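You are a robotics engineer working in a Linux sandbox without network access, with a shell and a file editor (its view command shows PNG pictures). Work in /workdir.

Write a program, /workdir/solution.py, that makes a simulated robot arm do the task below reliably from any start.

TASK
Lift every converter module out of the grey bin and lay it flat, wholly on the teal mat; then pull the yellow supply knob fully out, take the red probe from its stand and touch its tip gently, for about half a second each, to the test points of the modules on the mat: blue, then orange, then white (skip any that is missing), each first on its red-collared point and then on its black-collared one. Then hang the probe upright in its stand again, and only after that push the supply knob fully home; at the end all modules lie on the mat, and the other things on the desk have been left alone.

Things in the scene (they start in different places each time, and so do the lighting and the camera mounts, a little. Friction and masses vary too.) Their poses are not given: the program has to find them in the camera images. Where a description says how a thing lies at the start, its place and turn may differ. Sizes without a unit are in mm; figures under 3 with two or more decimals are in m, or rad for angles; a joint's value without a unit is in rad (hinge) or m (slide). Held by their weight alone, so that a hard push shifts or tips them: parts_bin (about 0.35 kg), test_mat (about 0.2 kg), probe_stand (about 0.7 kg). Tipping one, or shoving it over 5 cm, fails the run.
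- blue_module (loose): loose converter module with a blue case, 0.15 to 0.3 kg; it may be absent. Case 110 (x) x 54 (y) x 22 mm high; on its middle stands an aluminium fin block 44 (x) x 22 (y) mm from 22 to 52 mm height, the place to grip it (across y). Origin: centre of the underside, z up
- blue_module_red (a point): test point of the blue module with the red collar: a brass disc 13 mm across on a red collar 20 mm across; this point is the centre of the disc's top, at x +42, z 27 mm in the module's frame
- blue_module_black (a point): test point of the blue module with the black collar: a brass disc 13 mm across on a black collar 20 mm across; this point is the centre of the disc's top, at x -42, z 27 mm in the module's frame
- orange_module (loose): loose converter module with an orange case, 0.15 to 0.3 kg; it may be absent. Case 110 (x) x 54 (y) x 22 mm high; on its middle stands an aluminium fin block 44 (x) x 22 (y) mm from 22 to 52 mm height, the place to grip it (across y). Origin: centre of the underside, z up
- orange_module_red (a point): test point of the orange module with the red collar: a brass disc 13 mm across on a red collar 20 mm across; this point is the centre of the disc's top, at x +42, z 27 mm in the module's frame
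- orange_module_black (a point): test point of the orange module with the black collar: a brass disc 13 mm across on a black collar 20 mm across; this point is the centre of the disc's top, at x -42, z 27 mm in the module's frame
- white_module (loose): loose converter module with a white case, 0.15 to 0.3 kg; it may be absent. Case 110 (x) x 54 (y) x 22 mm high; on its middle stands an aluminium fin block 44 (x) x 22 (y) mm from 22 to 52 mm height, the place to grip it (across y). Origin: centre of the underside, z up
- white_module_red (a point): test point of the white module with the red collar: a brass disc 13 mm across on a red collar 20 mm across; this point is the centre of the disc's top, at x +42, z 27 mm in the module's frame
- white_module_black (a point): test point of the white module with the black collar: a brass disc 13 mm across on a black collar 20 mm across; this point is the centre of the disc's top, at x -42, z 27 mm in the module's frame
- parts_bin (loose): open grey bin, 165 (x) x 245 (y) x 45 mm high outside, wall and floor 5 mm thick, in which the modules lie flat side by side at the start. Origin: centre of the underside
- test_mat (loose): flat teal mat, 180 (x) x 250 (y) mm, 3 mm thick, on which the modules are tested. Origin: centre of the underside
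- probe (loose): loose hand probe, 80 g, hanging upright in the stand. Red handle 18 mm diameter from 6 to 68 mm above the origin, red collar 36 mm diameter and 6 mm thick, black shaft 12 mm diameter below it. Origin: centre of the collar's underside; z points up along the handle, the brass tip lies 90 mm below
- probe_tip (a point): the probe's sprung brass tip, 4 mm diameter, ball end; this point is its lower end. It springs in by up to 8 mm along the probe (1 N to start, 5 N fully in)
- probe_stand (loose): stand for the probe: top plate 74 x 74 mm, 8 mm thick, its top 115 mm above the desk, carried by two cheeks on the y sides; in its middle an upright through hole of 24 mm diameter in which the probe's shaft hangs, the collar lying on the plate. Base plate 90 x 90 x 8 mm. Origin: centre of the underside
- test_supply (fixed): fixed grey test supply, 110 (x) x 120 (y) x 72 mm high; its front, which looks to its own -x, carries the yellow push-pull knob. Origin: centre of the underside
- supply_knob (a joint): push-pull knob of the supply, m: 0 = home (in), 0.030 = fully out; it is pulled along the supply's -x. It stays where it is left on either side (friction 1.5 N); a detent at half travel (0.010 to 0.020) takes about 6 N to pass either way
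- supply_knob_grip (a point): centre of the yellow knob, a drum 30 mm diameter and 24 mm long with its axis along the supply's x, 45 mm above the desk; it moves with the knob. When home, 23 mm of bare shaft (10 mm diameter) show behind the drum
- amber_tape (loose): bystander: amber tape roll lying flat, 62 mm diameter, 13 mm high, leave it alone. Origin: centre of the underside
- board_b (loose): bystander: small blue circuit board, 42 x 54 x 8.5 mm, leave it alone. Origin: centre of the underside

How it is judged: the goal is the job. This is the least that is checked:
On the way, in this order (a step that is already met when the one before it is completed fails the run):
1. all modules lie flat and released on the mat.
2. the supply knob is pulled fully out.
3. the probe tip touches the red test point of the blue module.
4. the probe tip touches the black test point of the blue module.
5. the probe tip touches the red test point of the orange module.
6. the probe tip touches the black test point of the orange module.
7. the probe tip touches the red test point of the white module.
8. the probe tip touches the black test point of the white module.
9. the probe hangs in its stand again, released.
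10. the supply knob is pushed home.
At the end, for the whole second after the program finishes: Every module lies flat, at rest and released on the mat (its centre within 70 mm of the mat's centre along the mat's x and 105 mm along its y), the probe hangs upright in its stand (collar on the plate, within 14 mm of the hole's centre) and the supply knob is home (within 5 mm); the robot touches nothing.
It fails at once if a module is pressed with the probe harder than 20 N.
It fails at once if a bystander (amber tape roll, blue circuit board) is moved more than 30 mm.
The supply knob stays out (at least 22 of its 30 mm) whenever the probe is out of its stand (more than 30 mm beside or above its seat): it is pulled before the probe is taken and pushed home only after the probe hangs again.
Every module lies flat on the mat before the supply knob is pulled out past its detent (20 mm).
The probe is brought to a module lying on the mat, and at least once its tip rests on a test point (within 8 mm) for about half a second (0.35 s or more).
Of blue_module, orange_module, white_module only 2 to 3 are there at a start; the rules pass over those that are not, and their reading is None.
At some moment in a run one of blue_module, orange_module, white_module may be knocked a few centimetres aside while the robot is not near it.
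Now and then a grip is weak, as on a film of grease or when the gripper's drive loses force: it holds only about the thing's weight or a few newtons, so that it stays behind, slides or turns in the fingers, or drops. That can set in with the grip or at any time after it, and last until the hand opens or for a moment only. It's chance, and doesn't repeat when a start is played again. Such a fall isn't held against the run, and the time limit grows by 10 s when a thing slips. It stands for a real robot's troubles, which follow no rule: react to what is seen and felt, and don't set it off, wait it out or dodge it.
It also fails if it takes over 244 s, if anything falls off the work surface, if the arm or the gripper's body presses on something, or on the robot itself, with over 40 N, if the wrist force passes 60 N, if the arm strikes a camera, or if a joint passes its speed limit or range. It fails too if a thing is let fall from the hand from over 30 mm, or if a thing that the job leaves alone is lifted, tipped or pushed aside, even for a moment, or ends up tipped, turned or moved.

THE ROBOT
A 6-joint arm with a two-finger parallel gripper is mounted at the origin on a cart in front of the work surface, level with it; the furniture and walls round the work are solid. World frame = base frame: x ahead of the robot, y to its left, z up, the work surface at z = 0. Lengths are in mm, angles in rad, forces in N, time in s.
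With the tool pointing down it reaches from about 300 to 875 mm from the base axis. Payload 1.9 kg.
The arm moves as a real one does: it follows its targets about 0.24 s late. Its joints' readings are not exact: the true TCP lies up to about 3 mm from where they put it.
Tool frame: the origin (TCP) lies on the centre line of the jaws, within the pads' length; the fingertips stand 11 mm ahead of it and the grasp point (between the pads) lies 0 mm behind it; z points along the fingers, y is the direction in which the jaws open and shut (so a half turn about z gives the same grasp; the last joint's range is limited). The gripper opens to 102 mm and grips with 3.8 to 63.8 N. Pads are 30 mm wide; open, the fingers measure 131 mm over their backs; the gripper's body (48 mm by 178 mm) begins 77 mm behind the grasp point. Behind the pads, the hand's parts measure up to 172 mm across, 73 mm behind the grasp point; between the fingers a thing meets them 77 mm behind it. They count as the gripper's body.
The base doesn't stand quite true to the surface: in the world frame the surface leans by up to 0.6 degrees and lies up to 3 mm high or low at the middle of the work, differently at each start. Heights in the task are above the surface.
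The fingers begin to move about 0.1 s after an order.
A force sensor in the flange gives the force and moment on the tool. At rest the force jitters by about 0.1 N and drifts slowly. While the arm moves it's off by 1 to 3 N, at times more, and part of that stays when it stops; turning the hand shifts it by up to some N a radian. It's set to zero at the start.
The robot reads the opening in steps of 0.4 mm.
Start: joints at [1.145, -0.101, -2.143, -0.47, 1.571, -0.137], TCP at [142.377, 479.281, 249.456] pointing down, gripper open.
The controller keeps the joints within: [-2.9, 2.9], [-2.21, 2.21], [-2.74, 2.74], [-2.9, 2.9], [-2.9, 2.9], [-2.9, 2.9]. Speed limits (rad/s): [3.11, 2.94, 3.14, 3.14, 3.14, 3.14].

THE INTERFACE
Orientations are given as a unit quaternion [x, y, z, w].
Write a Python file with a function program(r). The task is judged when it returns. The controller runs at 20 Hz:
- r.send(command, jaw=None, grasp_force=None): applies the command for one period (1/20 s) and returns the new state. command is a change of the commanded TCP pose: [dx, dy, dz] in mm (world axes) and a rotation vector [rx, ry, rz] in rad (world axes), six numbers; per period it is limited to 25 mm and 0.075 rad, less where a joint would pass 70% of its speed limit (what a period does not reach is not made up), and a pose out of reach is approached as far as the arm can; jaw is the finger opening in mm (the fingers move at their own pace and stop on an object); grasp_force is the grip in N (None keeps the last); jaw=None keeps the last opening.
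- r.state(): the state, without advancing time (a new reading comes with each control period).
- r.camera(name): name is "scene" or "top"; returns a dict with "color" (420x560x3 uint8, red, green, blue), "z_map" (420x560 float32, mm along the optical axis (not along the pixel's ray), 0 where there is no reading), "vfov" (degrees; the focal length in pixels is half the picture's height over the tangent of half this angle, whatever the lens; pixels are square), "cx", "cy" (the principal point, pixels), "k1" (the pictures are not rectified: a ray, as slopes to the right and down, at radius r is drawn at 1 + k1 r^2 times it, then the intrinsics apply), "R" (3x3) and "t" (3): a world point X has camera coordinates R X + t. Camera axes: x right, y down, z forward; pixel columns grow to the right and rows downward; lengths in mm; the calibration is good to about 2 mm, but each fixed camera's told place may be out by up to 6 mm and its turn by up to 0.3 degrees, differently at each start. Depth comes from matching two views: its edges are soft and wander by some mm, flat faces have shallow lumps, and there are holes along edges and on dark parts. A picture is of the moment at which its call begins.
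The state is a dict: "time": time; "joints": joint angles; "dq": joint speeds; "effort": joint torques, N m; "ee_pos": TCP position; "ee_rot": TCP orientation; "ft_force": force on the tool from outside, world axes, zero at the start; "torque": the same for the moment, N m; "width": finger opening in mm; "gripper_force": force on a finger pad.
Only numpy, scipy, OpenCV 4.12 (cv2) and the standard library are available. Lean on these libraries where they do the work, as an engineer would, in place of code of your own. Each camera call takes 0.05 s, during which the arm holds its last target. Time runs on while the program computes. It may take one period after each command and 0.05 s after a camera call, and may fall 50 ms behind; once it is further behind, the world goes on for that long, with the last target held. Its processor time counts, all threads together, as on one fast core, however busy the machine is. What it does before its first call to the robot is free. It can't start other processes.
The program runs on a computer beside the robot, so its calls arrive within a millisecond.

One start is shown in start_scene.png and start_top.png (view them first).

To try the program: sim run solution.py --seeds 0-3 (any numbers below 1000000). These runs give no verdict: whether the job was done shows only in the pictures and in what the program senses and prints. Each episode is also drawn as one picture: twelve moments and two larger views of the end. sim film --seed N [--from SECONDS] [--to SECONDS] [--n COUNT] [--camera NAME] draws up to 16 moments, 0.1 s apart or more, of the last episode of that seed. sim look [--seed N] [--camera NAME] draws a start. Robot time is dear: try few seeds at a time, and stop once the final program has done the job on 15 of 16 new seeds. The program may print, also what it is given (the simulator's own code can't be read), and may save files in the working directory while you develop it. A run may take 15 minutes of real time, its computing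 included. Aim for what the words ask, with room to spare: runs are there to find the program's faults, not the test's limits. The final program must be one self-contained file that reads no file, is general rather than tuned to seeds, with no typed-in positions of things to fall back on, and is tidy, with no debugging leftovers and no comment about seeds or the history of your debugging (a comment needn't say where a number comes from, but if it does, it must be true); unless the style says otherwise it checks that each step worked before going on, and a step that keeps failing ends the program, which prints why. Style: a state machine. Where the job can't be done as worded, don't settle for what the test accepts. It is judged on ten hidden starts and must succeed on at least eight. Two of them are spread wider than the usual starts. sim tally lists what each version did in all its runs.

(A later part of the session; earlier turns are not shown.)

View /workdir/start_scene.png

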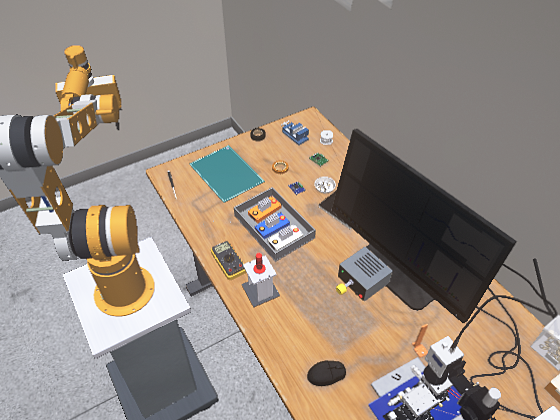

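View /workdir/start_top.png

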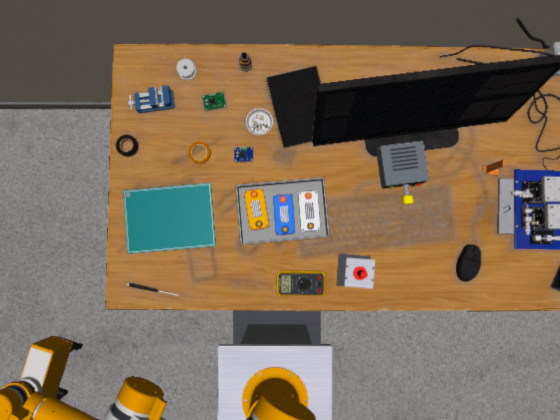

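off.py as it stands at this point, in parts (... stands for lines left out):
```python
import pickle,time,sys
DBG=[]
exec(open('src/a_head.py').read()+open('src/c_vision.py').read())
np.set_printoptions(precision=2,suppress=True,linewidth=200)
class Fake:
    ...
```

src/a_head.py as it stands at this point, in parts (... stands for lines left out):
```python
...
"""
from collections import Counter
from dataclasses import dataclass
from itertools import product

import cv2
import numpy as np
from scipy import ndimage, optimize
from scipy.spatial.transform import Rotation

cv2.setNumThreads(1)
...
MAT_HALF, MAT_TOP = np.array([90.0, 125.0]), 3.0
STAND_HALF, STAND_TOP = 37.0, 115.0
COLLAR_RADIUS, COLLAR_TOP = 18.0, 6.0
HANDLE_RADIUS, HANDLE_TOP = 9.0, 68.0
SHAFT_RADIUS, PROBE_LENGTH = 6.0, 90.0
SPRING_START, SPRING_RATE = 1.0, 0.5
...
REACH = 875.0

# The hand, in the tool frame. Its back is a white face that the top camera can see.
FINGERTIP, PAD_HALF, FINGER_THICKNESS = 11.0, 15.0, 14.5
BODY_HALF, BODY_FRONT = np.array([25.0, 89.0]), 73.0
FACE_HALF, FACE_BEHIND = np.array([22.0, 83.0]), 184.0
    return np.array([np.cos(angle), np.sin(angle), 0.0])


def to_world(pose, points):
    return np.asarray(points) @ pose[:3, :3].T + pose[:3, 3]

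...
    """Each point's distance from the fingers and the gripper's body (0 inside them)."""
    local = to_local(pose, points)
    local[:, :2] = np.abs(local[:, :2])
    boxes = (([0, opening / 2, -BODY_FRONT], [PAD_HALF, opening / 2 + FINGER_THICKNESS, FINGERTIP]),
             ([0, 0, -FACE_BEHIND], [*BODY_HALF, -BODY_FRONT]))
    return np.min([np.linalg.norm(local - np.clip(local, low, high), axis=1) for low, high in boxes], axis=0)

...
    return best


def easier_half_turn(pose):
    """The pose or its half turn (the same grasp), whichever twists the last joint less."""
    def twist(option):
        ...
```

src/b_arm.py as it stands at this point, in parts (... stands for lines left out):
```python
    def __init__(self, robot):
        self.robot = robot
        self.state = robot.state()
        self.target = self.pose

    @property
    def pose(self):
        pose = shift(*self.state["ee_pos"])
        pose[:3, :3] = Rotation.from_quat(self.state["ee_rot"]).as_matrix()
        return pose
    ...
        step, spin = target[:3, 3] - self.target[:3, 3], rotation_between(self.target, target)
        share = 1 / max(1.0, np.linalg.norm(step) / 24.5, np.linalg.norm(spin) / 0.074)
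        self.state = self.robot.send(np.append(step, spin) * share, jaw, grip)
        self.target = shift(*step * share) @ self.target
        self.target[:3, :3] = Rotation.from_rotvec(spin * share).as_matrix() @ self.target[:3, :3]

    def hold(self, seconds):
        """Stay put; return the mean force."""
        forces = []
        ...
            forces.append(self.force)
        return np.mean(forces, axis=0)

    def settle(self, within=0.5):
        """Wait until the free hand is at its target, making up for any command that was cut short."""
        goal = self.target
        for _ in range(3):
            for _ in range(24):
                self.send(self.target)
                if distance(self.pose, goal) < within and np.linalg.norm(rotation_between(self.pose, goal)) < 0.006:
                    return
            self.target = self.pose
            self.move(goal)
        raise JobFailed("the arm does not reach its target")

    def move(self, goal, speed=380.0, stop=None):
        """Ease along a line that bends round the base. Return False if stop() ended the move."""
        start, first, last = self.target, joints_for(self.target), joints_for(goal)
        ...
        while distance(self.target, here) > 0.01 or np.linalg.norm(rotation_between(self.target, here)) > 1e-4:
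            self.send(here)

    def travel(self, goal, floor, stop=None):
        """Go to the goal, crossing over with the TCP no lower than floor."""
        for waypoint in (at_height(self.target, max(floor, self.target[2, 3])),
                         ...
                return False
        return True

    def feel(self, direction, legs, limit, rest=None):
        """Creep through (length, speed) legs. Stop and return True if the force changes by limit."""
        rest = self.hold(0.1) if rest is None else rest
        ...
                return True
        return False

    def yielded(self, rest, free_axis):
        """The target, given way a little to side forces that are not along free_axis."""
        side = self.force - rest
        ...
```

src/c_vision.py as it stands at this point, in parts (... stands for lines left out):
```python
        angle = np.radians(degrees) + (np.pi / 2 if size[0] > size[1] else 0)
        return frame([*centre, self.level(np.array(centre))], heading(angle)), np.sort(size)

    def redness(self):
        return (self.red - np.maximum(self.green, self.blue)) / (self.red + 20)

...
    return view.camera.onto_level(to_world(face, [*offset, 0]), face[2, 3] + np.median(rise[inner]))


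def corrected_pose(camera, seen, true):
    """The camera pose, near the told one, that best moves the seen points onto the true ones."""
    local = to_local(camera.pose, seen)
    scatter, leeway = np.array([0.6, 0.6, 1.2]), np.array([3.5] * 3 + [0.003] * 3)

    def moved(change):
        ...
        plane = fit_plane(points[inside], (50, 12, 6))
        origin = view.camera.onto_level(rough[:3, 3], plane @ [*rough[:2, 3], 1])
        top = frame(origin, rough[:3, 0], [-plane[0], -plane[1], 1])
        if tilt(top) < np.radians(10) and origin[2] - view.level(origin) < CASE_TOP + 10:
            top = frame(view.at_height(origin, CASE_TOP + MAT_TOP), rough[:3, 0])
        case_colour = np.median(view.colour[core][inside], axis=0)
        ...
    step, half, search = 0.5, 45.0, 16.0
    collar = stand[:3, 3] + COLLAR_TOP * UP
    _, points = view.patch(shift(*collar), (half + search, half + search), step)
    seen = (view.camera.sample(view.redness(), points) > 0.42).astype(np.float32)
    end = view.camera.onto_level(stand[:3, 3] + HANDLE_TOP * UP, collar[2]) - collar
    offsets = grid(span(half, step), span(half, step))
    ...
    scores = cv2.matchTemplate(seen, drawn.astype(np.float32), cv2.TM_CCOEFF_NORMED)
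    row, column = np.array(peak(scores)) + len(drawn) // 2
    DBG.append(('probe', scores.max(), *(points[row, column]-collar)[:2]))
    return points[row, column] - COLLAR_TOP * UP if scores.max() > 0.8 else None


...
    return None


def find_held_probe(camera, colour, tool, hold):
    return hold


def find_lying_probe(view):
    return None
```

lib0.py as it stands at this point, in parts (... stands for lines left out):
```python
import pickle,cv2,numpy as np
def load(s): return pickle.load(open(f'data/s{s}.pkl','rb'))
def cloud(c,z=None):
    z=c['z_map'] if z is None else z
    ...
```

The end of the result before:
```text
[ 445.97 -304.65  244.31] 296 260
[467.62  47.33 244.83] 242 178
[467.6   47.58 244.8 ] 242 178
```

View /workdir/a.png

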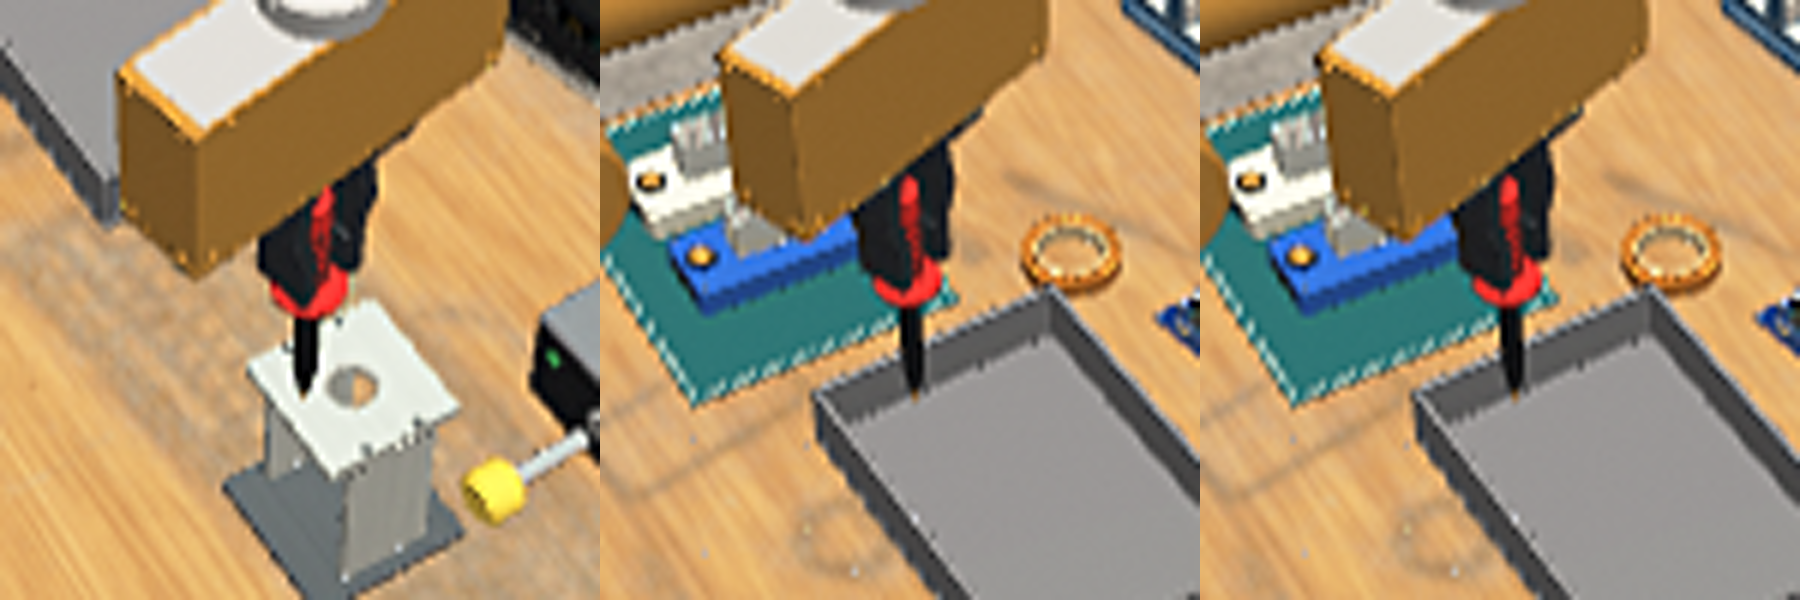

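```bash
cd /workdir; python3 - <<'E'
import re
def sub(t,a,b):
    assert t.count(a)==1,(t.count(a),a); return t.replace(a,b)
def between(t,a,b,new):
    i=t.index(a); j=t.index(b,i) if b else len(t); return t[:i]+new+t[j:]
t=open('src/a_head.py').read()
t=sub(t,"FINGERTIP, PAD_HALF, FINGER_THICKNESS = 11.0, 15.0, 14.5","FINGERTIP, PAD_HALF = 11.0, 15.0\nTIP_THICKNESS, FINGER_THICKNESS = 9.5, 14.5")
t=sub(t,"""    boxes = (([0, opening / 2, -BODY_FRONT], [PAD_HALF, opening / 2 + FINGER_THICKNESS, FINGERTIP]),
""","""    boxes = (([0, opening / 2, -PAD_HALF], [PAD_HALF, opening / 2 + TIP_THICKNESS, FINGERTIP]),
             ([0, opening / 2, -BODY_FRONT], [PAD_HALF, opening / 2 + FINGER_THICKNESS, -PAD_HALF]),
""")
t=sub(t,"from scipy import ndimage, optimize","from scipy import optimize")
t=between(t,"def easier_half_turn",None,'''def joint_travel(*poses):
    """How far the joints turn on the way through these tool poses (infinite if out of reach)."""
    joints = [joints_for(pose) for pose in poses]
    if any(q is None for q in joints):
        return np.inf
    return np.abs(np.diff(joints, axis=0)).sum() + 5 * sum(max(abs(q[5]) - 2.4, 0) for q in joints)


def line(start, goal, shares):
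    """Points on the straight line between two poses, bent outwards where it passes near the base."""
    points = start[:3, 3] + np.outer(shares, goal[:3, 3] - start[:3, 3])
    least_radius = min(np.hypot(*start[:2, 3]), np.hypot(*goal[:2, 3]), 420.0)
    points[:, :2] *= np.maximum(1.0, least_radius / np.hypot(*points[:, :2].T))[:, None]
    return points


def way(start, goal, shares):
    """Tool poses along that line. The hand turns as the joints would, so none winds past its range."""
    points = line(start, goal, shares)
    if np.linalg.norm(rotation_between(start, goal)) < 1e-3:
        return [frame(point, goal[:3, 0], goal[:3, 2]) for point in points]
    first, last = joints_for(start), joints_for(goal)
    return [tool_pose(point, first + share * (last - first)) for point, share in zip(points, shares)]

''')
t=sub(t,"def to_world(",'''def circle(radius, count):
    return radius * np.array([heading(angle) for angle in np.arange(count) * 2 * np.pi / count])


def to_world(''')
open('src/a_head.py','w').write(t)

t=open('src/b_arm.py').read()
t=between(t,"    def move(self","    def brake",'''    def move(self, goal, speed=440.0):
        """Move as fast as the speed and the joints allow, easing in and out."""
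        start, shares = self.target, np.linspace(0, 1, 13)
        if distance(start, goal) < 0.05 and np.linalg.norm(rotation_between(start, goal)) < 1e-3:
            return
        if np.isinf(joint_travel(start, goal)) or np.isinf(joint_travel(*(poses := way(start, goal, shares)))):
            raise JobFailed(f"the way to {goal[:3, 3].round()} leaves the arm's reach")
        joint_steps = np.abs(np.diff([joints_for(pose) for pose in poses], axis=0)).max(axis=1)
        seconds = [max(distance(a, b) / speed, np.linalg.norm(rotation_between(a, b)) / 1.4, step / 1.7)
                   for a, b, step in zip(poses, poses[1:], joint_steps)]
        clock = np.append(0, np.cumsum(seconds))
        progress = np.interp(np.linspace(0, clock[-1], int(clock[-1] / PERIOD) + 2), clock, shares)
        easing = np.array([1, 2, 3, 3, 3, 2, 1]) / 15
        for pose in way(start, goal, np.minimum(np.cumsum(np.convolve(np.diff(progress), easing)), 1)):
            self.send(pose)

''')
t=between(t,"    def travel(self","    def feel",'')
t=between(t,"    def feel(self","    def yielded",'''    def feel(self, direction, legs, limit):
        """Creep through (length, speed) legs. Stop and return True if pushed back by limit."""
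        rest, steps = self.rest_force(), []
        for length, speed in legs:
            count = int(np.ceil(length / (speed * PERIOD)))
            steps += [length / count] * count
        for step in steps + [0.0] * 5:
            self.send(shift(*direction * step) @ self.target)
            if (rest - self.recent_force(2)) @ direction > limit or np.linalg.norm(self.force - rest) > limit + 6:
                self.brake()
                return True
        return False

''')
t=sub(t,"        self.target = self.pose\n\n    @property\n    def pose","        self.target = self.pose\n        self.forces = [self.force]\n\n    @property\n    def pose")
t=sub(t,"        self.target = shift(*step * share)","        self.forces.append(self.force)\n        self.target = shift(*step * share)")
t=between(t,"    def hold(self","    def settle",'''    def recent_force(self, periods):
        return np.mean(self.forces[-periods:], axis=0)

    def rest_force(self):
        """The sensor's present offset, provided that the hand has been free for a moment."""
        return self.recent_force(6)

    def wait(self, seconds):
        for _ in range(round(seconds / PERIOD)):
            self.send(self.target)

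''')
t=sub(t,"def settle(self, within=0.5)","def settle(self, within)")
t=sub(t,"rotation_between(self.pose, goal)) < 0.006","rotation_between(self.pose, goal)) < within / 100")
open('src/b_arm.py','w').write(t)

t=open('src/c_vision.py').read()
t=sub(t,"np.radians(10)","np.radians(13)")
t=sub(t,"scores.max() > 0.8 ","scores.max() > 0.75 ")
t=sub(t,"def corrected_pose(camera, seen, true):","def corrected_pose(camera, seen, true, scatter):")
t=sub(t,"    scatter, leeway = np.array([0.6, 0.6, 1.2]), np.array([3.5] * 3 + [0.003] * 3)","    leeway = np.array([3.5] * 3 + [0.003] * 3)")
t=between(t,"    def redness(self)","def blobs",'''
def redness(colour):
    """Above 0.5 on the probe's red; the desk and the orange case stay below."""
    red, green, blue = cv2.split(colour)
    return np.clip(0.5 + 2.5 * (0.42 * red - np.maximum(green, blue)) / (red + 10), 0, 1) * (red > 45)


def blackness(colour):
    return np.clip((75 - np.max(cv2.split(colour), axis=0)) / 55, 0, 1)


''')
t=sub(t,"view.redness(), points) > 0.42)","redness(view.colour), points) > 0.35)")
t=between(t,"def find_held_probe",None,'''def find_held_probe(camera, colour, tool, hold):
    """The probe's pose in the tool frame: hold, slid along the pads and turned about the jaws' axis."""
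    sight = unit(to_local(tool @ hold, camera.pose[:3, 3]) * [1, 1, 0])
    side = np.cross(UP, sight)
    rim = np.array([sight * np.cos(angle) + side * np.sin(angle) for angle in np.linspace(-1.6, 1.6, 9)])
    shaft = np.outer(np.linspace(-68, -32, 7), UP)
    cues = ((redness(colour), rim * (COLLAR_RADIUS - 2) + 3 * UP, rim * (COLLAR_RADIUS + 3)),
            (blackness(colour), np.vstack([shaft + sign * (SHAFT_RADIUS - 2) * side for sign in (1, -1)]),
             np.vstack([shaft + sign * (SHAFT_RADIUS + 2) * side for sign in (1, -1)])))

    def contrast(image, inside, outside, holds):
        poses = tool @ holds
        means = [camera.sample(image, np.swapaxes(poses[:, :3, :3] @ part.T + poses[:, :3, 3:], 1, 2)).mean(axis=1)
                 for part in (inside, outside)]
        return means[0] - means[1]

    def best_of(angles, sideways, slides):
        tries = grid(angles, sideways, slides).reshape(-1, 3)
        turns, slips = np.tile(np.eye(4), (2, len(tries), 1, 1))
        turns[:, :3, :3] = Rotation.from_euler("y", tries[:, :1]).as_matrix()
        slips[:, :3, 3] = np.outer(tries[:, 1], np.cross(hold[:3, 2], [0, 1, 0])) - np.outer(tries[:, 2], hold[:3, 2])
        holds = turns @ slips @ hold
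        scores = sum(contrast(*cue, holds) for cue in cues) - 0.003 * tries[:, 1] ** 2
        best = np.argmax(scores)
        return tries[best], holds[best], scores[best]

    (angle, sideways, slide), _, _ = best_of(span(0.7, 0.035), span(9, 3), np.arange(-9, 60, 3.0))
    found, hold, score = best_of(angle + span(0.06, 0.006), sideways + span(3, 0.75), slide + span(4, 1))
    print('DBG held', np.degrees(found[0]).round(1), found[1:], round(score, 2))
    return hold if score > 0.6 else None


def find_lying_probe(view):
    """The pose of the probe if it has fallen and is in plain sight, else None."""
    red = (redness(view.colour) > 0.35) & view.between(-5, 140) & view.in_reach
    step, angles = 2.0, np.radians(np.arange(0, 360, 5))
    for blob in blobs(morph(red, cv2.MORPH_OPEN, 3), 70):
        ridge = morph(blob, cv2.MORPH_ERODE, 3)
        middle = view.pixel_points(blob, np.percentile(view.height[ridge], 60) - HANDLE_RADIUS / 2).mean(axis=0)
        _, points = view.patch(shift(*middle), (124, 124), step)
        seen = np.dstack([view.camera.sample(image, points) for image in (blob, blackness(view.colour))])

        def template(angle):
            """Red handle and collar, black shaft; centred on the handle, which points along angle."""
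            x, y = (grid(span(112, step), span(112, step)) @ turn("z", angle)[:2, :2]).transpose(2, 0, 1)
            x, y = x + HANDLE_MIDDLE, np.abs(y)
            handle = (x > 0) & (x < HANDLE_TOP) & (y < np.where(x < COLLAR_TOP, COLLAR_RADIUS, HANDLE_RADIUS))
            shaft = (x < 0) & (x > -70)
            return np.dstack([handle, 0.5 * shaft * ((y < SHAFT_RADIUS) - 0.5 * (y < 2 * SHAFT_RADIUS))]).astype(np.float32)

        scores = np.array([cv2.matchTemplate(seen, drawn, cv2.TM_CCORR) / np.sum(drawn ** 2)
                           for drawn in map(template, angles)])
        best, row, column = peak(scores)
        if scores.max() < 0.5:
            continue
        margin = (len(seen) - scores.shape[1]) // 2
        centre, along = points[row + margin, column + margin], heading(angles[best])
        offsets = np.arange(-22.0, 23, 4)
        tops = view.camera.sample(view.height, (centre + np.outer(offsets, along))[None])[0]
        slope, top = np.polyfit(offsets, tops, 1)
        centre = view.at_height(centre, max(top - HANDLE_RADIUS + 2, HANDLE_RADIUS + 3))
        print('DBG lying', scores.max().round(2), centre.round(), np.degrees(angles[best]), tops.round(), round(slope, 2))
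        return frame(centre, UP, along + np.clip(slope, -0.8, 0.8) * UP) @ shift(z=-HANDLE_MIDDLE)
    return None

''')
open('src/c_vision.py','w').write(t)
t=open('src/a_head.py').read()
t=sub(t,"HANDLE_RADIUS, HANDLE_TOP = 9.0, 68.0","HANDLE_RADIUS, HANDLE_MIDDLE, HANDLE_TOP = 9.0, 37.0, 68.0")
open('src/a_head.py','w').write(t)
E
cat > src/d_job.py <<'E'

# ---------------------------------------------------------------- the job

@dataclass
class Grip:
    """A way to hold a module: the tool's pose in the module's frame and the width held."""
    tool: np.ndarray
    width: float

    @property
    def opening(self):
        return self.width + 13


MODULE_GRIPS = [Grip(shift(z=41) @ turn("y", lean) @ DOWN, FIN_WIDTH) for lean in (0, 0.25, -0.25)] + [
    Grip(shift(z=45) @ turn("z", np.pi / 2) @ DOWN, FIN_LENGTH)]
TEST_POINTS = [[POINT_X, 0, POINT_TOP], [-POINT_X, 0, POINT_TOP]]  # red, black
SLOTS = {2: (-38.0, 38.0), 3: (-66.0, 0.0, 66.0)}  # along the mat's y, by the number of modules
TOP_HOLD = np.linalg.inv(shift(z=COLLAR_TOP + 5 + FINGERTIP) @ DOWN)  # the probe in the tool frame
PROBE_TIP = [0, 0, -PROBE_LENGTH]
PROBE_OPENING, KNOB_OPENING = 40.0, 39.0
MODULE_FORCE, PROBE_FORCE, KNOB_FORCE = 35.0, 30.0, 20.0
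# How far things reach below the TCP; the probe's figure lets it slide to the end of its handle.
BARE_REACH, MODULE_REACH, PROBE_REACH = 30.0, 45.0, 165.0


class Job:
    """Each state is a method that acts and returns the next state, or None when all is done."""

    def __init__(self, robot):
        self.top, self.scene = Camera(robot, "top"), Camera(robot, "scene")
        self.arm = Arm(robot)
        self.tries = Counter()
        self.view = None        # the latest picture from above
        self.desk_map = None    # the pixels that do not look down past the desk's edge
        self.fixtures = None    # points on the tall things other than the stand
        self.mat = self.stand = None
        self.modules = {}       # colour -> pose
        self.untested = []
        self.touched = None     # the next untested module's pose, once touched and until confirmed
        self.knob = self.knob_home = self.pull = None
        self.knob_stop = 0.0    # the travel of the end stop that the knob was last felt to reach
        self.probe = None       # its origin while it hangs in the stand
        self.hold = None        # its pose in the tool frame while it is held
        self.regrip = False     # whether that hold is unfit for testing

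    def run(self):
        state = self.survey
        while state:
            state = state()

    # ---- helpers

    def note(self, text):
        print(f"{self.arm.state['time']:6.1f} s  {text}")

    def attempt(self, step, most=6):
        self.tries[step] += 1
        if self.tries[step] > most:
            raise JobFailed(f"'{step}' has been tried {most} times and still has not worked")
        self.note(step)

    def see(self, frames):
        self.view = View(self.top, self.top.shoot(frames), self.view.desk)

    def seen_points(self, lowest):
        """Points of the latest picture above this height, leaving out the robot."""
        view, arm = self.view, self.arm
        steady = np.abs(view.points[..., 2] - view.level(view.points) - view.height) < 15
        points = view.points[::2, ::2][(view.between(lowest, 600) & steady)[::2, ::2]].astype(float)
        radius = np.hypot(*points[:, :2].T)
        robot = np.minimum(hand_distances(arm.pose, arm.width, points),
                           link_distances(arm.pose, arm.state["joints"], points)) < 45
        return points[~robot & (radius > 250) & (radius < REACH + 100)]

    def obstacles(self):
        """Points on everything that is taller than the modules."""
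        block = grid(span(STAND_HALF, 7.4), span(STAND_HALF, 7.4), np.linspace(-STAND_TOP, 0, 16)).reshape(-1, 3)
        parts = [block[(np.abs(block[:, :2]).max(axis=1) > STAND_HALF - 1) | (block[:, 2] > -1)]]
        if self.probe is not None:
            parts += [circle(HANDLE_RADIUS + 3, 12) + z * UP for z in np.linspace(COLLAR_TOP, HANDLE_TOP, 8)]
            parts += [circle(COLLAR_RADIUS + 3, 16) + COLLAR_TOP * UP]
        return np.vstack([self.fixtures, to_world(self.stand, np.vstack(parts))])

    def safe_level(self, start, goal, reach):
        """The TCP's z at which the hand, and what reaches below it, clears all between two poses."""
        points = self.obstacles()
        gaps = cdist(points[:, :2], line(start, goal, np.linspace(0, 1, 20))[:, :2]).min(axis=1)
        low_things = self.view.level(goal[:3, 3]) + FIN_TOP + 5
        return 15 + max(points[gaps < 75, 2].max(initial=low_things) + reach,
                        points[gaps < 115, 2].max(initial=low_things) - BODY_FRONT)

    def cross(self, goal, reach=BARE_REACH):
        """Rise if need be and go over to the goal, or to a safe level above it."""
        level = self.safe_level(self.arm.target, goal, reach)
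        for pose in (self.arm.target, goal):
            self.arm.move(at_height(pose, max(level, pose[2, 3])), 440 if reach == BARE_REACH else 340)

    def travel(self, goal, reach=BARE_REACH):
        self.cross(goal, reach)
        self.arm.move(goal)

    def nearest(self, poses):
        """The tool poses that are within reach, the quickest to get to first."""
        costs = [joint_travel(self.arm.target, pose) for pose in poses]
        return [poses[index] for index in np.argsort(costs) if np.isfinite(costs[index])]

    def pointing_down(self, place, twist, reach):
        """The pose at a safe level over a place, with the last joint at about this twist."""
        azimuth = np.arctan2(place[1], place[0]) - np.arcsin(WRIST_OFFSET / np.hypot(*place[:2]))
        pose = frame(place, heading(azimuth - twist)) @ DOWN
        return at_height(pose, self.safe_level(pose, pose, reach) + 10)

    def lies_on_mat(self, module, margin=2.0):
        corners = to_local(self.mat, to_world(module, outline(CASE_HALF)))
        return np.all(np.abs(corners[:, :2]) < MAT_HALF - margin) and np.abs(corners[:, 2] - MAT_TOP).max() < 5

    def knob_travel(self):
        return (self.knob - self.knob_home) @ self.pull

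    def knob_is_at(self, travel):
        return self.knob_stop == travel and abs(self.knob_travel() - travel) < 5

    def let_go(self, opening, retreat):
        self.arm.set_jaws(opening)
        self.arm.move(self.arm.target @ shift(z=-retreat), 200)
        return self.look

    # ---- states: getting to know the scene

    def survey(self):
        """Find everything, for now with the cameras' told poses."""
        self.attempt("survey the desk", 3)
        picture = self.top.shoot(8)
        view = self.view = View(self.top, picture)
        self.mat, self.stand, self.knob = find_mat(view), find_stand(view), find_knob(view)
        self.modules = {colour: pose for colour in COLOURS if (pose := find_module(view, colour)) is not None}
        self.pull = None if self.knob is None else find_pull_direction(view, self.knob)
        missing = [name for name, found in (("mat", self.mat), ("stand", self.stand), ("supply", self.pull))
                   if found is None] + ["modules"] * (len(self.modules) < 2)
        if missing:
            self.note("not found: " + ", ".join(missing))
            return self.survey
        self.untested, self.probe = list(self.modules), self.stand[:3, 3]
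        self.desk_map = ~morph(view.between(-2000, -150), cv2.MORPH_CLOSE, 7)
        tall = self.seen_points(FIN_TOP + 12)
        gaps = cdist(tall[:, :2], [self.stand[:2, 3], self.knob[:2]])
        self.fixtures = tall[(gaps[:, 0] > 80) & (gaps[:, 1] > 26)]
        return partial(self.calibrate, picture, self.scene.shoot(3))

    def calibrate(self, top_picture, scene_picture):
        """Correct the top camera's pose by showing it the hand where the work will be done."""
        self.attempt("calibrate the cameras", 3)
        bin_middle = np.mean([module[:3, 3] for module in self.modules.values()], axis=0)
        seen, true = [], []
        for place in sorted([self.mat[:3, 3], bin_middle, self.stand[:3, 3]], key=lambda place: -place[1]):
            twist = (0.0, 0.4, -0.4)[self.tries["calibrate the cameras"] - 1]
            self.travel(self.pointing_down(place, twist, BARE_REACH))
            self.arm.settle(0.5)
            self.see(3)
            face = find_hand_face(self.view, self.arm.pose)
            if face is not None:
                seen.append(face)
                true.append(to_world(self.arm.pose, [0, 0, -FACE_BEHIND]))
        if len(seen) < 2:
            return partial(self.calibrate, top_picture, scene_picture)
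        corrected = corrected_pose(self.top, seen, true, np.array([0.6, 0.6, 1.2]))
        change, self.top.pose = corrected @ np.linalg.inv(self.top.pose), corrected
        print('DBG cal', (np.array(seen) - true).round(1).tolist(), (to_world(change, seen) - true).round(1).tolist())
        self.view = View(self.top, top_picture)
        self.mat, self.stand, self.fixtures = change @ self.mat, change @ self.stand, to_world(change, self.fixtures)
        self.knob = self.knob_home = to_world(change, self.knob)
        self.modules = {colour: change @ module for colour, module in self.modules.items()}
        self.align_scene_camera(View(self.scene, scene_picture))
        return self.look

    def align_scene_camera(self, view):
        """Correct the scene camera's pose by the things that both cameras have found."""
        knob = find_knob(view, self.knob)
        pairs = [(find_mat(view), self.mat), (find_stand(view), self.stand),
                 (None if knob is None else shift(*knob), shift(*self.knob))]
        pairs = [(seen[:3, 3], true[:3, 3]) for seen, true in pairs if seen is not None and distance(seen, true) < 20]
        if pairs:
            old = self.scene.pose
            self.scene.pose = corrected_pose(self.scene, *zip(*pairs), 1.5)
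            print('DBG scene', [((s - t).round(1).tolist(), (to_world(self.scene.pose, to_local(old, s)) - t).round(1).tolist()) for s, t in pairs])

    # ---- states: looking and deciding

    def lookout(self):
        """The nearest pose from which the arm hides nothing that matters from the top camera."""
        watched = [to_world(self.mat, outline(MAT_HALF)), self.mat[:3, 3]]
        watched += [to_world(module, outline(CASE_HALF + 15, CASE_TOP)) for module in self.modules.values()]
        places = [radius * heading(angle) for radius in (390, 460, 530) for angle in np.arange(-1.3, 1.4, 0.1)]
        places.sort(key=lambda place: np.linalg.norm(place[:2] - self.arm.target[:2, 3]))
        if self.hold is None:
            watched += [to_world(self.stand, outline([STAND_HALF + 10] * 2)), self.knob_home,
                        self.knob_home + (KNOB_TRAVEL + 12) * self.pull]
            twist = np.clip(self.arm.state["joints"][5], -1.6, 1.6)
            options = (self.pointing_down(place, twist, BARE_REACH) for place in places)
        else:
            options = (self.showing_probe(self.pointing_down(place, 0, PROBE_REACH))[0]
                       for place in places if self.well_over_desk(place))
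        sight = np.vstack([self.top.onto_level(np.vstack(watched), z) for z in range(170, 700, 30)])
        return first_clear((pose for pose in options if pose[2, 3] < 350), lambda pose: clearance([pose], 40, sight),
                           12, -20, "get out of the camera's way")

    def well_over_desk(self, place):
        return np.all(self.top.sample(self.desk_map, (place + circle(150, 8))[None]) > 0.5)

    def showing_probe(self, pose):
        """The turns of a downward pose in which the scene camera sees the probe past the fingers."""
        sight = self.scene.pose[:3, 3] - pose[:3, 3]
        angles = np.arctan2(sight[1], sight[0]) + np.radians([50, 130, 230, 310])
        return self.nearest([frame(pose[:3, 3], heading(angle)) @ DOWN for angle in angles])

    def look(self):
        """See how things stand, and so whether the last action worked."""
        self.probe_lost()
        self.travel(self.lookout(), BARE_REACH if self.hold is None else PROBE_REACH)
        self.arm.settle(4.0 if self.hold is None else 1.5)
        if self.hold is not None:
            if self.probe_lost():
                return self.look
            self.check_hold()
        self.see(4)
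        mat = find_mat(self.view)
        if mat is not None and distance(mat, self.mat) > 5:
            self.mat = mat
        for colour in COLOURS:
            module = find_module(self.view, colour)
            if module is not None:
                self.modules[colour] = module
            elif colour in self.modules:
                return partial(self.look_from_afar, f"the {colour} module")
        if self.hold is None:
            stand, knob = find_stand(self.view), find_knob(self.view, self.knob_home)
            if stand is None or knob is None:
                return partial(self.look_from_afar, "the stand and the knob")
            self.stand, self.knob, self.probe = stand, knob, find_hanging_probe(self.view, stand)
        self.confirm_test()
        print('DBG look', {c: to_local(self.mat, m[:3, 3]).round(1).tolist() for c, m in self.modules.items()}, 'knob %.1f' % self.knob_travel(), None if self.probe is None else (self.probe - self.stand[:3, 3]).round(1))
        return self.decide

    def probe_lost(self):
        if self.hold is not None and self.arm.width < HANDLE_RADIUS:
            self.note("the probe has slipped out of the fingers")
            self.hold, self.touched = None, None
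        return self.hold is None

    def check_hold(self):
        """Take over the probe's measured pose in the hand if its tip is clearly not where it was."""
        hold = find_held_probe(self.scene, self.scene.shoot(2)[0], self.arm.pose, self.hold)
        if hold is not None:
            stray = to_local(self.hold, to_world(hold, PROBE_TIP)) - PROBE_TIP
            print('DBG stray', stray.round(1))
            if np.hypot(*stray[:2]) > 4 or abs(stray[2]) > 6:
                self.note("the probe has moved in the fingers")
                self.hold, self.regrip = hold, True
        if self.arm.state["gripper_force"] < PROBE_FORCE / 2:
            self.note("the grip on the probe is weak")
            self.regrip = True

    def confirm_test(self):
        """Count the last test only if its module and the probe are still where they were taken to be."""
        if self.touched is not None:
            moved = to_world(self.touched, TEST_POINTS) - to_world(self.modules[self.untested[0]], TEST_POINTS)
            if np.linalg.norm(moved, axis=1).max() < 3 and not self.regrip:
                self.untested.pop(0)
            else:
                self.note(f"the test of the {self.untested[0]} module is in doubt")
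            self.touched = None

    def decide(self):
        """Choose the next action. Modules are only moved with the probe hung up and the supply off."""
        astray = [colour for colour, module in self.modules.items() if not self.lies_on_mat(module)]
        testable = self.untested and not set(astray) & set(self.untested)
        if self.hold is not None:
            return self.test_module if testable and not self.regrip else self.hang_probe
        if self.probe is None:
            return self.retrieve_probe
        if testable and self.knob_is_at(KNOB_TRAVEL):
            return self.take_probe
        if self.untested and not astray:
            return partial(self.slide_knob, KNOB_TRAVEL)
        if not self.knob_is_at(0.0):
            return partial(self.slide_knob, 0.0)
        if astray:
            return partial(self.pick_module, *self.next_move(astray))
        self.note("done")
        return None

    # ---- states: the modules

    def next_move(self, astray):
        """The module to move next and its place on the mat, so that few are carried over others."""
        body = grid(span(CASE_HALF[0], 11), span(CASE_HALF[1], 9), [0.0]).reshape(-1, 3)
        slots = [self.mat @ shift(0, y, MAT_TOP) for y in SLOTS[len(self.modules)]]
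        gaps = [self.mat @ shift(0, y, MAT_TOP) for y in sorted(span(84, 6), key=abs)]

        def free(places, colour):
            others = np.vstack([to_world(module, body) for name, module in self.modules.items() if name != colour])
            return [place for place in places
                    if not np.all(np.abs(to_local(place, others)[:, :2]) < CASE_HALF + 7, axis=1).any()]

        def on_top_then_nearest(colour):
            return tilt(self.modules[colour]) < 0.1, distance(self.modules[colour], self.mat)

        colour, *waiting = sorted(astray, key=on_top_then_nearest)
        if waiting:
            places = sorted(slots, key=lambda slot: -distance(slot, self.modules[waiting[0]]))
        else:
            places = sorted(slots, key=lambda slot: distance(slot, self.modules[colour])) + gaps
        if places := free(places, colour):
            return colour, places[0]
        for colour, module in self.modules.items():
            if min(distance(module, slot) for slot in slots) > 5 and (places := free(slots, colour)):
                return colour, places[0]
        raise JobFailed("there is no free place on the mat")

    def pick_module(self, colour, slot):
        """Grip the module by its fin block."""
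        self.attempt(f"move the {colour} module to the mat")
        module, obstacles = self.modules[colour], self.obstacles()

        def plan(grip):
            turns = (grip.tool, HALF_TURN @ grip.tool)
            return grip, *min(((module @ a, slot @ b) for a, b in product(turns, turns)
                               if grip.tool[0, 2] == 0 or a is b),
                              key=lambda poses: joint_travel(self.arm.target, *poses))

        def room(option):
            return clearance([shift(z=z) @ pose for pose in option[1:] for z in (0, 50)], option[0].opening, obstacles)

        grip, pick, place = first_clear(map(plan, MODULE_GRIPS), room, 10, 3, f"move the {colour} module")
        self.arm.start_jaws(grip.opening)
        self.travel(pick @ shift(z=-31))
        self.arm.settle(1.5)
        if self.arm.feel(pick[:3, 2], [(31, 32)], 6):
            self.note("the fingers met something on the way down")
        elif abs(self.arm.set_jaws(0, MODULE_FORCE) - grip.width) < 3:
            return partial(self.place_module, grip, place)
        else:
            self.note("the fingers did not close on the fin block")
        return self.let_go(grip.opening, 35)

    def place_module(self, grip, place):
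        """Carry the module over and lower it until it meets the mat."""
        def held():
            return self.arm.width > grip.width - 8

        self.arm.move(shift(z=60) @ self.arm.target, 250)
        if held():
            self.cross(place, MODULE_REACH)
        if held():
            self.arm.move(shift(z=24) @ place, 250)
            self.arm.settle(2.0)
            landed = self.arm.feel(-UP, [(20, 28), (16, 11)], 5)
            print('DBG place', landed, round(self.arm.pose[2, 3] - place[2, 3], 1), self.arm.force.round(1), self.arm.width)
            if not landed and held():
                raise JobFailed("the module does not meet the mat where it should")
        if not held():
            self.note("the module has slipped out of the fingers")
        return self.let_go(grip.opening, 35)

    # ---- states: the knob

    def slide_knob(self, goal):
        """Grip the drum, leaning the hand away from whatever is near, and slide it to its stop."""
        self.attempt("pull the knob out" if goal else "push the knob home")
        direction, stroke = self.pull * (1 if goal else -1), abs(goal - self.knob_travel())
        drum, obstacles = frame(self.knob_home + self.pull * self.knob_travel(), self.pull), self.obstacles()
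        obstacles = obstacles[np.hypot(*to_local(drum, obstacles)[:, :2].T) < 400]
        stances = sorted(product((0, -4, -8), np.radians([0, 8, 16, 24]), np.radians([0, 10, -10, 20, -20, 30, -30])),
                         key=lambda stance: -stance[0] / 30 + stance[1] + abs(stance[2]))
        grips = (drum @ shift(x=x, z=2) @ turn("x", roll) @ turn("y", -lean) @ DOWN for x, lean, roll in stances)
        grips = (min((grip, grip @ HALF_TURN), key=partial(joint_travel, self.arm.target)) for grip in grips)

        def room(pose):
            ends = (pose, shift(*direction * stroke) @ pose)
            return clearance([end @ shift(z=-z) for z in (0, 45, 90) for end in ends], KNOB_OPENING, obstacles)

        grip = first_clear(grips, room, 8, 1, "grip the knob")
        print('DBG knob grip', to_local(drum, grip[:3, 3]).round(1), (grip[:3, 2] @ drum[:3, :3]).round(2), room(grip))
        self.arm.start_jaws(KNOB_OPENING)
        self.travel(grip @ shift(z=-90))
        self.arm.move(grip @ shift(z=-30), 200)
        self.arm.settle(1.0)
        if self.arm.feel(grip[:3, 2], [(30, 30)], 6):
            self.note("the fingers met something on the way to the knob")
        elif not goal or self.modules_still_on_mat():
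            rest = self.arm.rest_force()
            width = self.arm.set_jaws(0, KNOB_FORCE, lambda: self.arm.yielded(rest, direction))
            print('DBG knob width', width, (self.arm.force - rest).round(1))
            if abs(width - KNOB_DIAMETER) < 4:
                self.knob_stop = goal if self.slide_to_stop(direction, stroke, rest) else None
            else:
                self.note("the fingers did not close on the knob")
        return self.let_go(KNOB_OPENING, 90)

    def modules_still_on_mat(self):
        self.see(3)
        seen = [find_module(self.view, colour) for colour in self.modules]
        return all(module is None or self.lies_on_mat(module, -2) for module in seen)

    def slide_to_stop(self, direction, stroke, rest):
        """Slide through the detent; True if the end stop is felt near the end of the stroke."""
        start, at_stop = self.arm.target[:3, 3], False
        while (ordered := (self.arm.target[:3, 3] - start) @ direction) < stroke + 7:
            speed = 20 if ordered < stroke - 4 else 7
            self.arm.send(shift(*direction * speed * PERIOD) @ self.arm.yielded(rest, direction))
            gone, resistance = (self.arm.pose[:3, 3] - start) @ direction, (rest - self.arm.force) @ direction
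            at_stop = gone > stroke - 5 and resistance > 9
            if at_stop or resistance > 24 or self.arm.width < KNOB_DIAMETER / 2:
                break
        self.arm.brake()
        print('DBG slide', round(gone, 1), round(stroke, 1), (self.arm.force - rest).round(1))
        if not at_stop:
            self.note("the knob's end stop was not felt")
        return at_stop

    # ---- states: the probe

    def take_probe(self):
        """Grip the handle from above, just over the collar, and draw the probe out of the stand."""
        self.attempt("take the probe")
        grip = first_clear(self.showing_probe(shift(*self.probe) @ np.linalg.inv(TOP_HOLD)),
                           lambda pose: clearance([pose], PROBE_OPENING, self.fixtures), 15, 3, "take the probe")
        self.arm.start_jaws(PROBE_OPENING)
        self.travel(grip @ shift(z=-65))
        self.arm.settle(1.5)
        if self.arm.feel(-UP, [(16, 32), (40, 70), (9, 25)], 6):
            self.note("the fingers met something on the way to the probe")
            return self.let_go(PROBE_OPENING, 65)
        self.arm.settle(0.7)
        if abs(self.arm.set_jaws(0, PROBE_FORCE) - 2 * HANDLE_RADIUS) > 3:
            self.note("the fingers did not close on the probe")
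            return self.let_go(PROBE_OPENING, 65)
        self.hold, self.probe, self.regrip = TOP_HOLD, None, False
        self.arm.move(at_height(grip, self.safe_level(grip, grip, PROBE_REACH)), 180)
        return self.look

    def test_module(self):
        """Touch the red and then the black point of the next module."""
        self.attempt(f"test the {self.untested[0]} module")
        module, obstacles = self.modules[self.untested[0]], self.obstacles()
        red, black = to_world(module, TEST_POINTS)
        to_black, tip = shift(*black - red), to_world(self.hold, PROBE_TIP)
        options = self.nearest([frame(red, along) @ DOWN @ shift(*-tip) for along in circle(1, 24)])
        on_red = first_clear(options, lambda pose: clearance([pose, to_black @ pose], 2 * HANDLE_RADIUS, obstacles),
                             15, 3, "test a module")
        hover = FIN_TOP - POINT_TOP + 10
        self.cross(on_red, PROBE_REACH)
        self.arm.move(shift(z=hover + 40) @ on_red)
        self.arm.settle(3.0)
        good = not self.probe_lost() and self.touch(on_red, [(40, 45), (hover - 6, 32)])
        if good:
            self.arm.move(shift(z=hover) @ on_red, 200)
            self.arm.move(shift(z=hover) @ to_black @ on_red, 250)
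            self.arm.settle(2.0)
            good = not self.probe_lost() and self.touch(to_black @ on_red, [(hover - 6, 32)])
        if good:
            self.touched = module
        return self.look

    def touch(self, on_point, approach):
        """Rest the sprung tip on the point below; True if it was felt at the disc's height."""
        if self.arm.feel(-UP, approach, 3.5):
            self.note("the tip met something above the test point")
            return False
        rest = self.arm.rest_force()
        felt = self.arm.feel(-UP, [(18, 10)], 2.2)
        self.arm.wait(0.5)
        press = (self.arm.recent_force(8) - rest)[2]
        contact = self.arm.pose[2, 3] - on_point[2, 3] + (press - SPRING_START) / SPRING_RATE
        print('DBG touch', felt, round(press, 2), round(self.arm.pose[2, 3] - on_point[2, 3], 1), round(contact, 1))
        if not felt or press < SPRING_START or abs(contact) > 5:
            self.note("the tip did not rest at the test point's height")
            return False
        return True

    def seats(self, hold):
        """Tool poses that hold the probe upright in the stand, shown to the scene camera, nearest first."""
        hole = self.stand[:3, 3]
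        sight = unit((self.scene.pose[:3, 3] - hole) * [1, 1, 0])
        seats = [frame(hole, along) @ np.linalg.inv(hold) for along in circle(1, 24)]
        return self.nearest([seat for seat in seats if 0.55 < abs(seat[:3, 1] @ sight) < (0.8 if tilt(seat) < 0.5 else 2)])

    def room_at_seat(self, seat):
        return clearance([seat, seat @ shift(z=-70), shift(z=190) @ seat], PROBE_OPENING, self.fixtures)

    def hang_probe(self):
        """Lower the probe, upright, into the hole until its collar meets the plate."""
        self.attempt("hang the probe in its stand")
        seat = first_clear(self.seats(self.hold), self.room_at_seat, 25, 5, "hang the probe")
        upright = seat @ self.hold
        self.cross(seat, PROBE_REACH)
        self.arm.settle(1.5)
        if self.probe_lost():
            return self.look
        self.check_hold()
        seat = upright @ np.linalg.inv(self.hold)
        self.arm.move(at_height(seat, self.arm.target[2, 3]))
        self.arm.move(shift(z=PROBE_LENGTH + 12) @ seat, 200)
        self.arm.settle(1.5)
        self.arm.feel(-UP, [(30, 28), (PROBE_LENGTH - 26, 65), (22, 14)], 4)
        print('DBG hang', round(self.arm.pose[2, 3] - seat[2, 3], 1), self.arm.force.round(1))
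        if self.arm.pose[2, 3] - seat[2, 3] > 25 and not self.probe_lost():
            self.note("the probe did not go into the hole")
            self.arm.move(shift(z=PROBE_LENGTH + 25) @ seat, 100)
            return self.hang_probe
        self.hold, self.probe = None, upright[:3, 3]
        return self.let_go(PROBE_OPENING, 70)

    def retrieve_probe(self):
        """Pick the fallen probe up by its handle, leaning the hand so that it can hang it upright."""
        self.see(8)
        probe = find_lying_probe(self.view)
        if probe is None:
            return partial(self.look_from_afar, "the probe")
        self.attempt("pick the fallen probe up", 4)
        clutter = self.seen_points(9)
        local = to_local(probe, clutter)
        own = (np.hypot(*local[:, :2].T) < HANDLE_RADIUS + 9) & (np.abs(local[:, 2]) < PROBE_LENGTH + 8)
        own |= np.linalg.norm(local, axis=1) < COLLAR_RADIUS + 8
        desk = probe[:3, 3] + grid(span(450, 30), span(450, 30), [0.0]).reshape(-1, 3)
        desk[:, 2] = self.view.level(desk)
        clutter = np.vstack([clutter[~own], self.obstacles(), desk[np.hypot(*desk[:, :2].T) > 250] - 10 * UP])

        def grips():
            for lean, place in product(np.radians([40, 30, 20, 10, 0]), (42, 54, 30)):
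                pose = probe @ shift(z=place) @ turn("y", -np.pi / 2 - lean)
                lowest = to_world(pose, outline([PAD_HALF, 0], FINGERTIP))
                pose = shift(z=max(0, np.max(self.view.level(lowest) + MAT_TOP + 2 - lowest[:, 2]))) @ pose
                yield from self.nearest([pose, pose @ HALF_TURN])

        def room(pose):
            free = clearance([pose, pose @ shift(z=-45)], PROBE_OPENING - 8, clutter)
            seats = self.seats(np.linalg.inv(pose) @ probe) if free > 0 else []
            return free if any(self.room_at_seat(seat) > 15 for seat in seats) else -np.inf

        grip = first_clear(grips(), room, 6, 0.1, "pick the fallen probe up")
        print('DBG retrieve', joints_for(grip).round(2), grip[:3, 3].round(), np.degrees(tilt(grip)).round(), room(grip))
        self.arm.start_jaws(PROBE_OPENING - 8)
        self.travel(grip @ shift(z=-45), MODULE_REACH + 40)
        self.arm.settle(1.0)
        self.arm.feel(grip[:3, 2], [(45, 25)], 6)
        if abs(self.arm.set_jaws(0, PROBE_FORCE) - 2 * HANDLE_RADIUS) > 3:
            self.note("the fingers did not close on the probe")
            return self.let_go(PROBE_OPENING - 8, 45)
        self.hold, self.regrip = np.linalg.inv(self.arm.pose) @ probe, True
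        self.hold[1, 3] = 0
        self.arm.move(shift(z=60) @ self.arm.target, 100)
        return self.hang_probe


def program(r):
    try:
        Job(r).run()
    except JobFailed as failure:
        print(f"Stopped: {failure}.")
E
python3 - <<'E'
def sub(t,a,b):
    assert t.count(a)==1,(t.count(a),a); return t.replace(a,b)
t=open('src/a_head.py').read()
t=sub(t,"from itertools","from functools import partial\nfrom itertools")
t=sub(t,"from scipy.spatial.transform","from scipy.spatial.distance import cdist\nfrom scipy.spatial.transform")
open('src/a_head.py','w').write(t)
t=open('src/d_job.py').read()
t=sub(t,"    def probe_lost(self):",'''    def look_from_afar(self, missing):
        """Something was not seen: look again from a place well away from the present one."""
        self.attempt(f"look again for {missing}", 3)
        self.blind_spots.append(self.arm.target[:2, 3])
        return self.look

    def probe_lost(self):''')
t=sub(t,"        places.sort(key","        places = [place for place in places if all(np.linalg.norm(place[:2] - spot) > 220 for spot in self.blind_spots)]\n        places.sort(key")
t=sub(t,"        self.mat = self.stand = None\n","        self.blind_spots = []   # lookouts from which something has just been missed\n        self.mat = self.stand = None\n")
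t=sub(t,"        self.note(step)\n","        self.note(step)\n        if not step.startswith('look'):\n            self.blind_spots.clear()\n")
t=sub(t,"        self.confirm_test()\n","        self.untested += []\n        self.confirm_test()\n".replace("        self.untested += []\n",""))
open('src/d_job.py','w').write(t)
E
python3 - <<'E'
exec(open('lib1.py').read())
import io,contextlib
for s in range(16):
    d=pickle.load(open(f'data/s{s}.pkl','rb')); j=Job(Fake(d)); j.note=lambda t:0
    j.survey(); j.knob_home=j.knob; print(s,len(j.fixtures),end=' '); DBG.clear(); j.align_scene_camera(View(j.scene,j.scene.shoot(3)))
    print('    probe',find_hanging_probe(j.view,j.stand)-j.stand[:3,3],DBG[-1][1], 'lying',find_lying_probe(j.view) is not None)
    class X(Exception): pass
    def stop(*a): raise X
    j.arm.start_jaws=stop; t=time.time()
    try: j.slide_knob(30.)
    except X: print('   ',round(time.time()-t,2))
    except JobFailed as e: print(e)
E
```

```text
0 3610 DBG scene [([-5.8, 1.0, 0.3], [-0.2, 0.4, 0.6]), ([-5.2, 0.0, -1.1], [-0.2, -0.5, -0.6])]
    probe [-0.5 -1.   0. ] 0.9379963 lying False
DBG knob grip [-8.  0.  2.] [ 0.28  0.33 -0.9 ] 5.279797593930687
    0.77
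1 3813 DBG scene [([6.0, -8.9, 4.1], [-0.9, -1.6, 0.4]), ([7.4, -6.4, 5.0], [1.2, 0.8, 0.4])]
    probe [1. 1. 0.] 0.9501622 lying False
DBG knob grip [-8. -0.  2.] [ 0.   -0.5  -0.87] 7.033569329960564
    0.78
2 3637 DBG scene [([-8.0, 3.3, 2.7], [0.1, 0.3, 0.4]), ([-8.0, 2.0, 2.1], [-0.7, -0.4, -0.0])]
    probe [-0.5 -1.   0. ] 0.9403961 lying False
DBG knob grip [0. 0. 2.] [ 0. -0. -1.] 26.72458605668307
    0.02
3 3646 DBG scene [([3.2, 8.9, -14.1], [0.6, 2.3, -0.8]), ([2.8, 5.7, -14.5], [0.1, -1.0, -1.5])]
    probe [-1.  -0.5  0. ] 0.9225186 lying False
DBG knob grip [0. 0. 2.] [ 0. -0. -1.] 24.13855619530164
    0.02
4 3734 DBG scene [([-1.7, -4.1, 6.8], [-0.2, -0.6, 0.6]), ([-1.7, -3.5, 6.7], [-0.2, -0.1, 0.5])]
    probe [-1.  0.  0.] 0.93980986 lying False
DBG knob grip [0. 0. 2.] [-0. -0. -1.] 26.444822457643674
    0.02
5 3660 DBG scene [([-5.4, 2.2, -6.3], [-1.1, 1.2, -0.8]), ([-1.3, 0.2, -4.4], [1.2, -0.9, 0.3])]
    probe [-0.5  0.5  0. ] 0.9237857 lying False
DBG knob grip [0. 0. 2.] [-0. -0. -1.] 22.612623237613956
    0.02
6 3703 DBG scene [([1.7, 6.4, 5.9], [0.0, 0.3, 0.2]), ([1.7, 5.6, 4.9], [0.1, -0.0, 0.1])]
    probe [-1.  0.  0.] 0.8953752 lying False
DBG knob grip [-8.  0.  2.] [ 0.14 -0.   -0.99] 9.13311069084503
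    0.16
7 3760 DBG scene [([2.8, 4.6, -1.4], [1.2, 1.0, -0.5]), ([-0.2, 3.2, -1.1], [-1.2, -0.4, 0.2])]
    probe [-1.  1.  0.] 0.9453886 lying False
DBG knob grip [0. 0. 2.] [-0. -0. -1.] 26.403254761598873
    0.02
8 3672 DBG scene [([6.3, -4.7, -3.6], [1.1, -0.4, -0.4]), ([3.6, -3.3, -3.0], [-0.8, 0.4, -0.0])]
    probe [-1.5  0.5  0. ] 0.91983545 lying False
DBG knob grip [0. 0. 2.] [-0. -0. -1.] 26.964168994141676
    0.02
9 3592 DBG scene [([-11.9, -0.1, 7.0], [-0.6, -1.1, 1.5]), ([-9.8, 1.1, 3.4], [-0.3, 0.5, -0.7])]
    probe [-1.5  1.   0. ] 0.9235968 lying False
DBG knob grip [0. 0. 2.] [ 0.    0.17 -0.98] 13.942460442864988
    0.05
10 3613 DBG scene [([3.9, 0.9, 2.8], [0.5, 0.4, -0.5]), ([2.5, 0.3, 3.8], [-0.4, -0.3, 0.8])]
    probe [-1.  1.  0.] 0.9043394 lying False
DBG knob grip [0. 0. 2.] [-0. -0. -1.] 25.995071950823014
    0.02
11 3793 DBG scene [([0.4, -1.4, -6.4], [0.5, 1.0, -0.2]), ([-0.4, -3.1, -6.2], [-0.4, -1.0, -0.6])]
DBG lying 0.8 [454. 188.  22.] 175.0 [28. 29. 28. 28. 28. 29. 29. 28. 28. 30. 30. 28.] 0.03
    probe [0.5 0.  0. ] 0.9388267 lying True
DBG knob grip [0. 0. 2.] [ 0. -0. -1.] 25.66885007995296
    0.02
12 3756 DBG scene [([3.1, -3.6, -12.2], [0.0, 2.0, -1.2]), ([3.2, -7.1, -9.0], [0.4, -2.0, 0.1])]
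    probe [-1.5  0.5  0. ] 0.9118928 lying False
DBG knob grip [0. 0. 2.] [-0. -0. -1.] 21.281918255470778
    0.02
13 3646 DBG scene [([-7.2, -5.2, -0.5], [0.2, 0.3, 0.1]), ([-8.1, -6.2, 1.0], [-1.0, -0.9, 0.4])]
    probe [-1. -1.  0.] 0.89807284 lying False
DBG knob grip [0. 0. 2.] [ 0.14 -0.   -0.99] 8.959800049940753
    0.04
14 3829 DBG scene [([1.9, 4.1, 0.2], [0.5, 1.0, 0.1]), ([0.3, 2.2, -1.2], [-0.5, -0.7, -0.4])]
    probe [-1.  0.  0.] 0.9405601 lying False
DBG knob grip [-4. -0.  2.] [-0.    0.17 -0.98] 10.794776616635044
    0.1
15 3835 DBG scene [([-2.4, -7.0, -7.0], [0.8, 0.6, 0.3]), ([-4.3, -8.3, -7.0], [-1.1, -1.1, -0.9])]
    probe [-1. -1.  0.] 0.87986314 lying False
DBG knob grip [0. 0. 2.] [-0. -0. -1.] 24.814448976218465
    0.02
```

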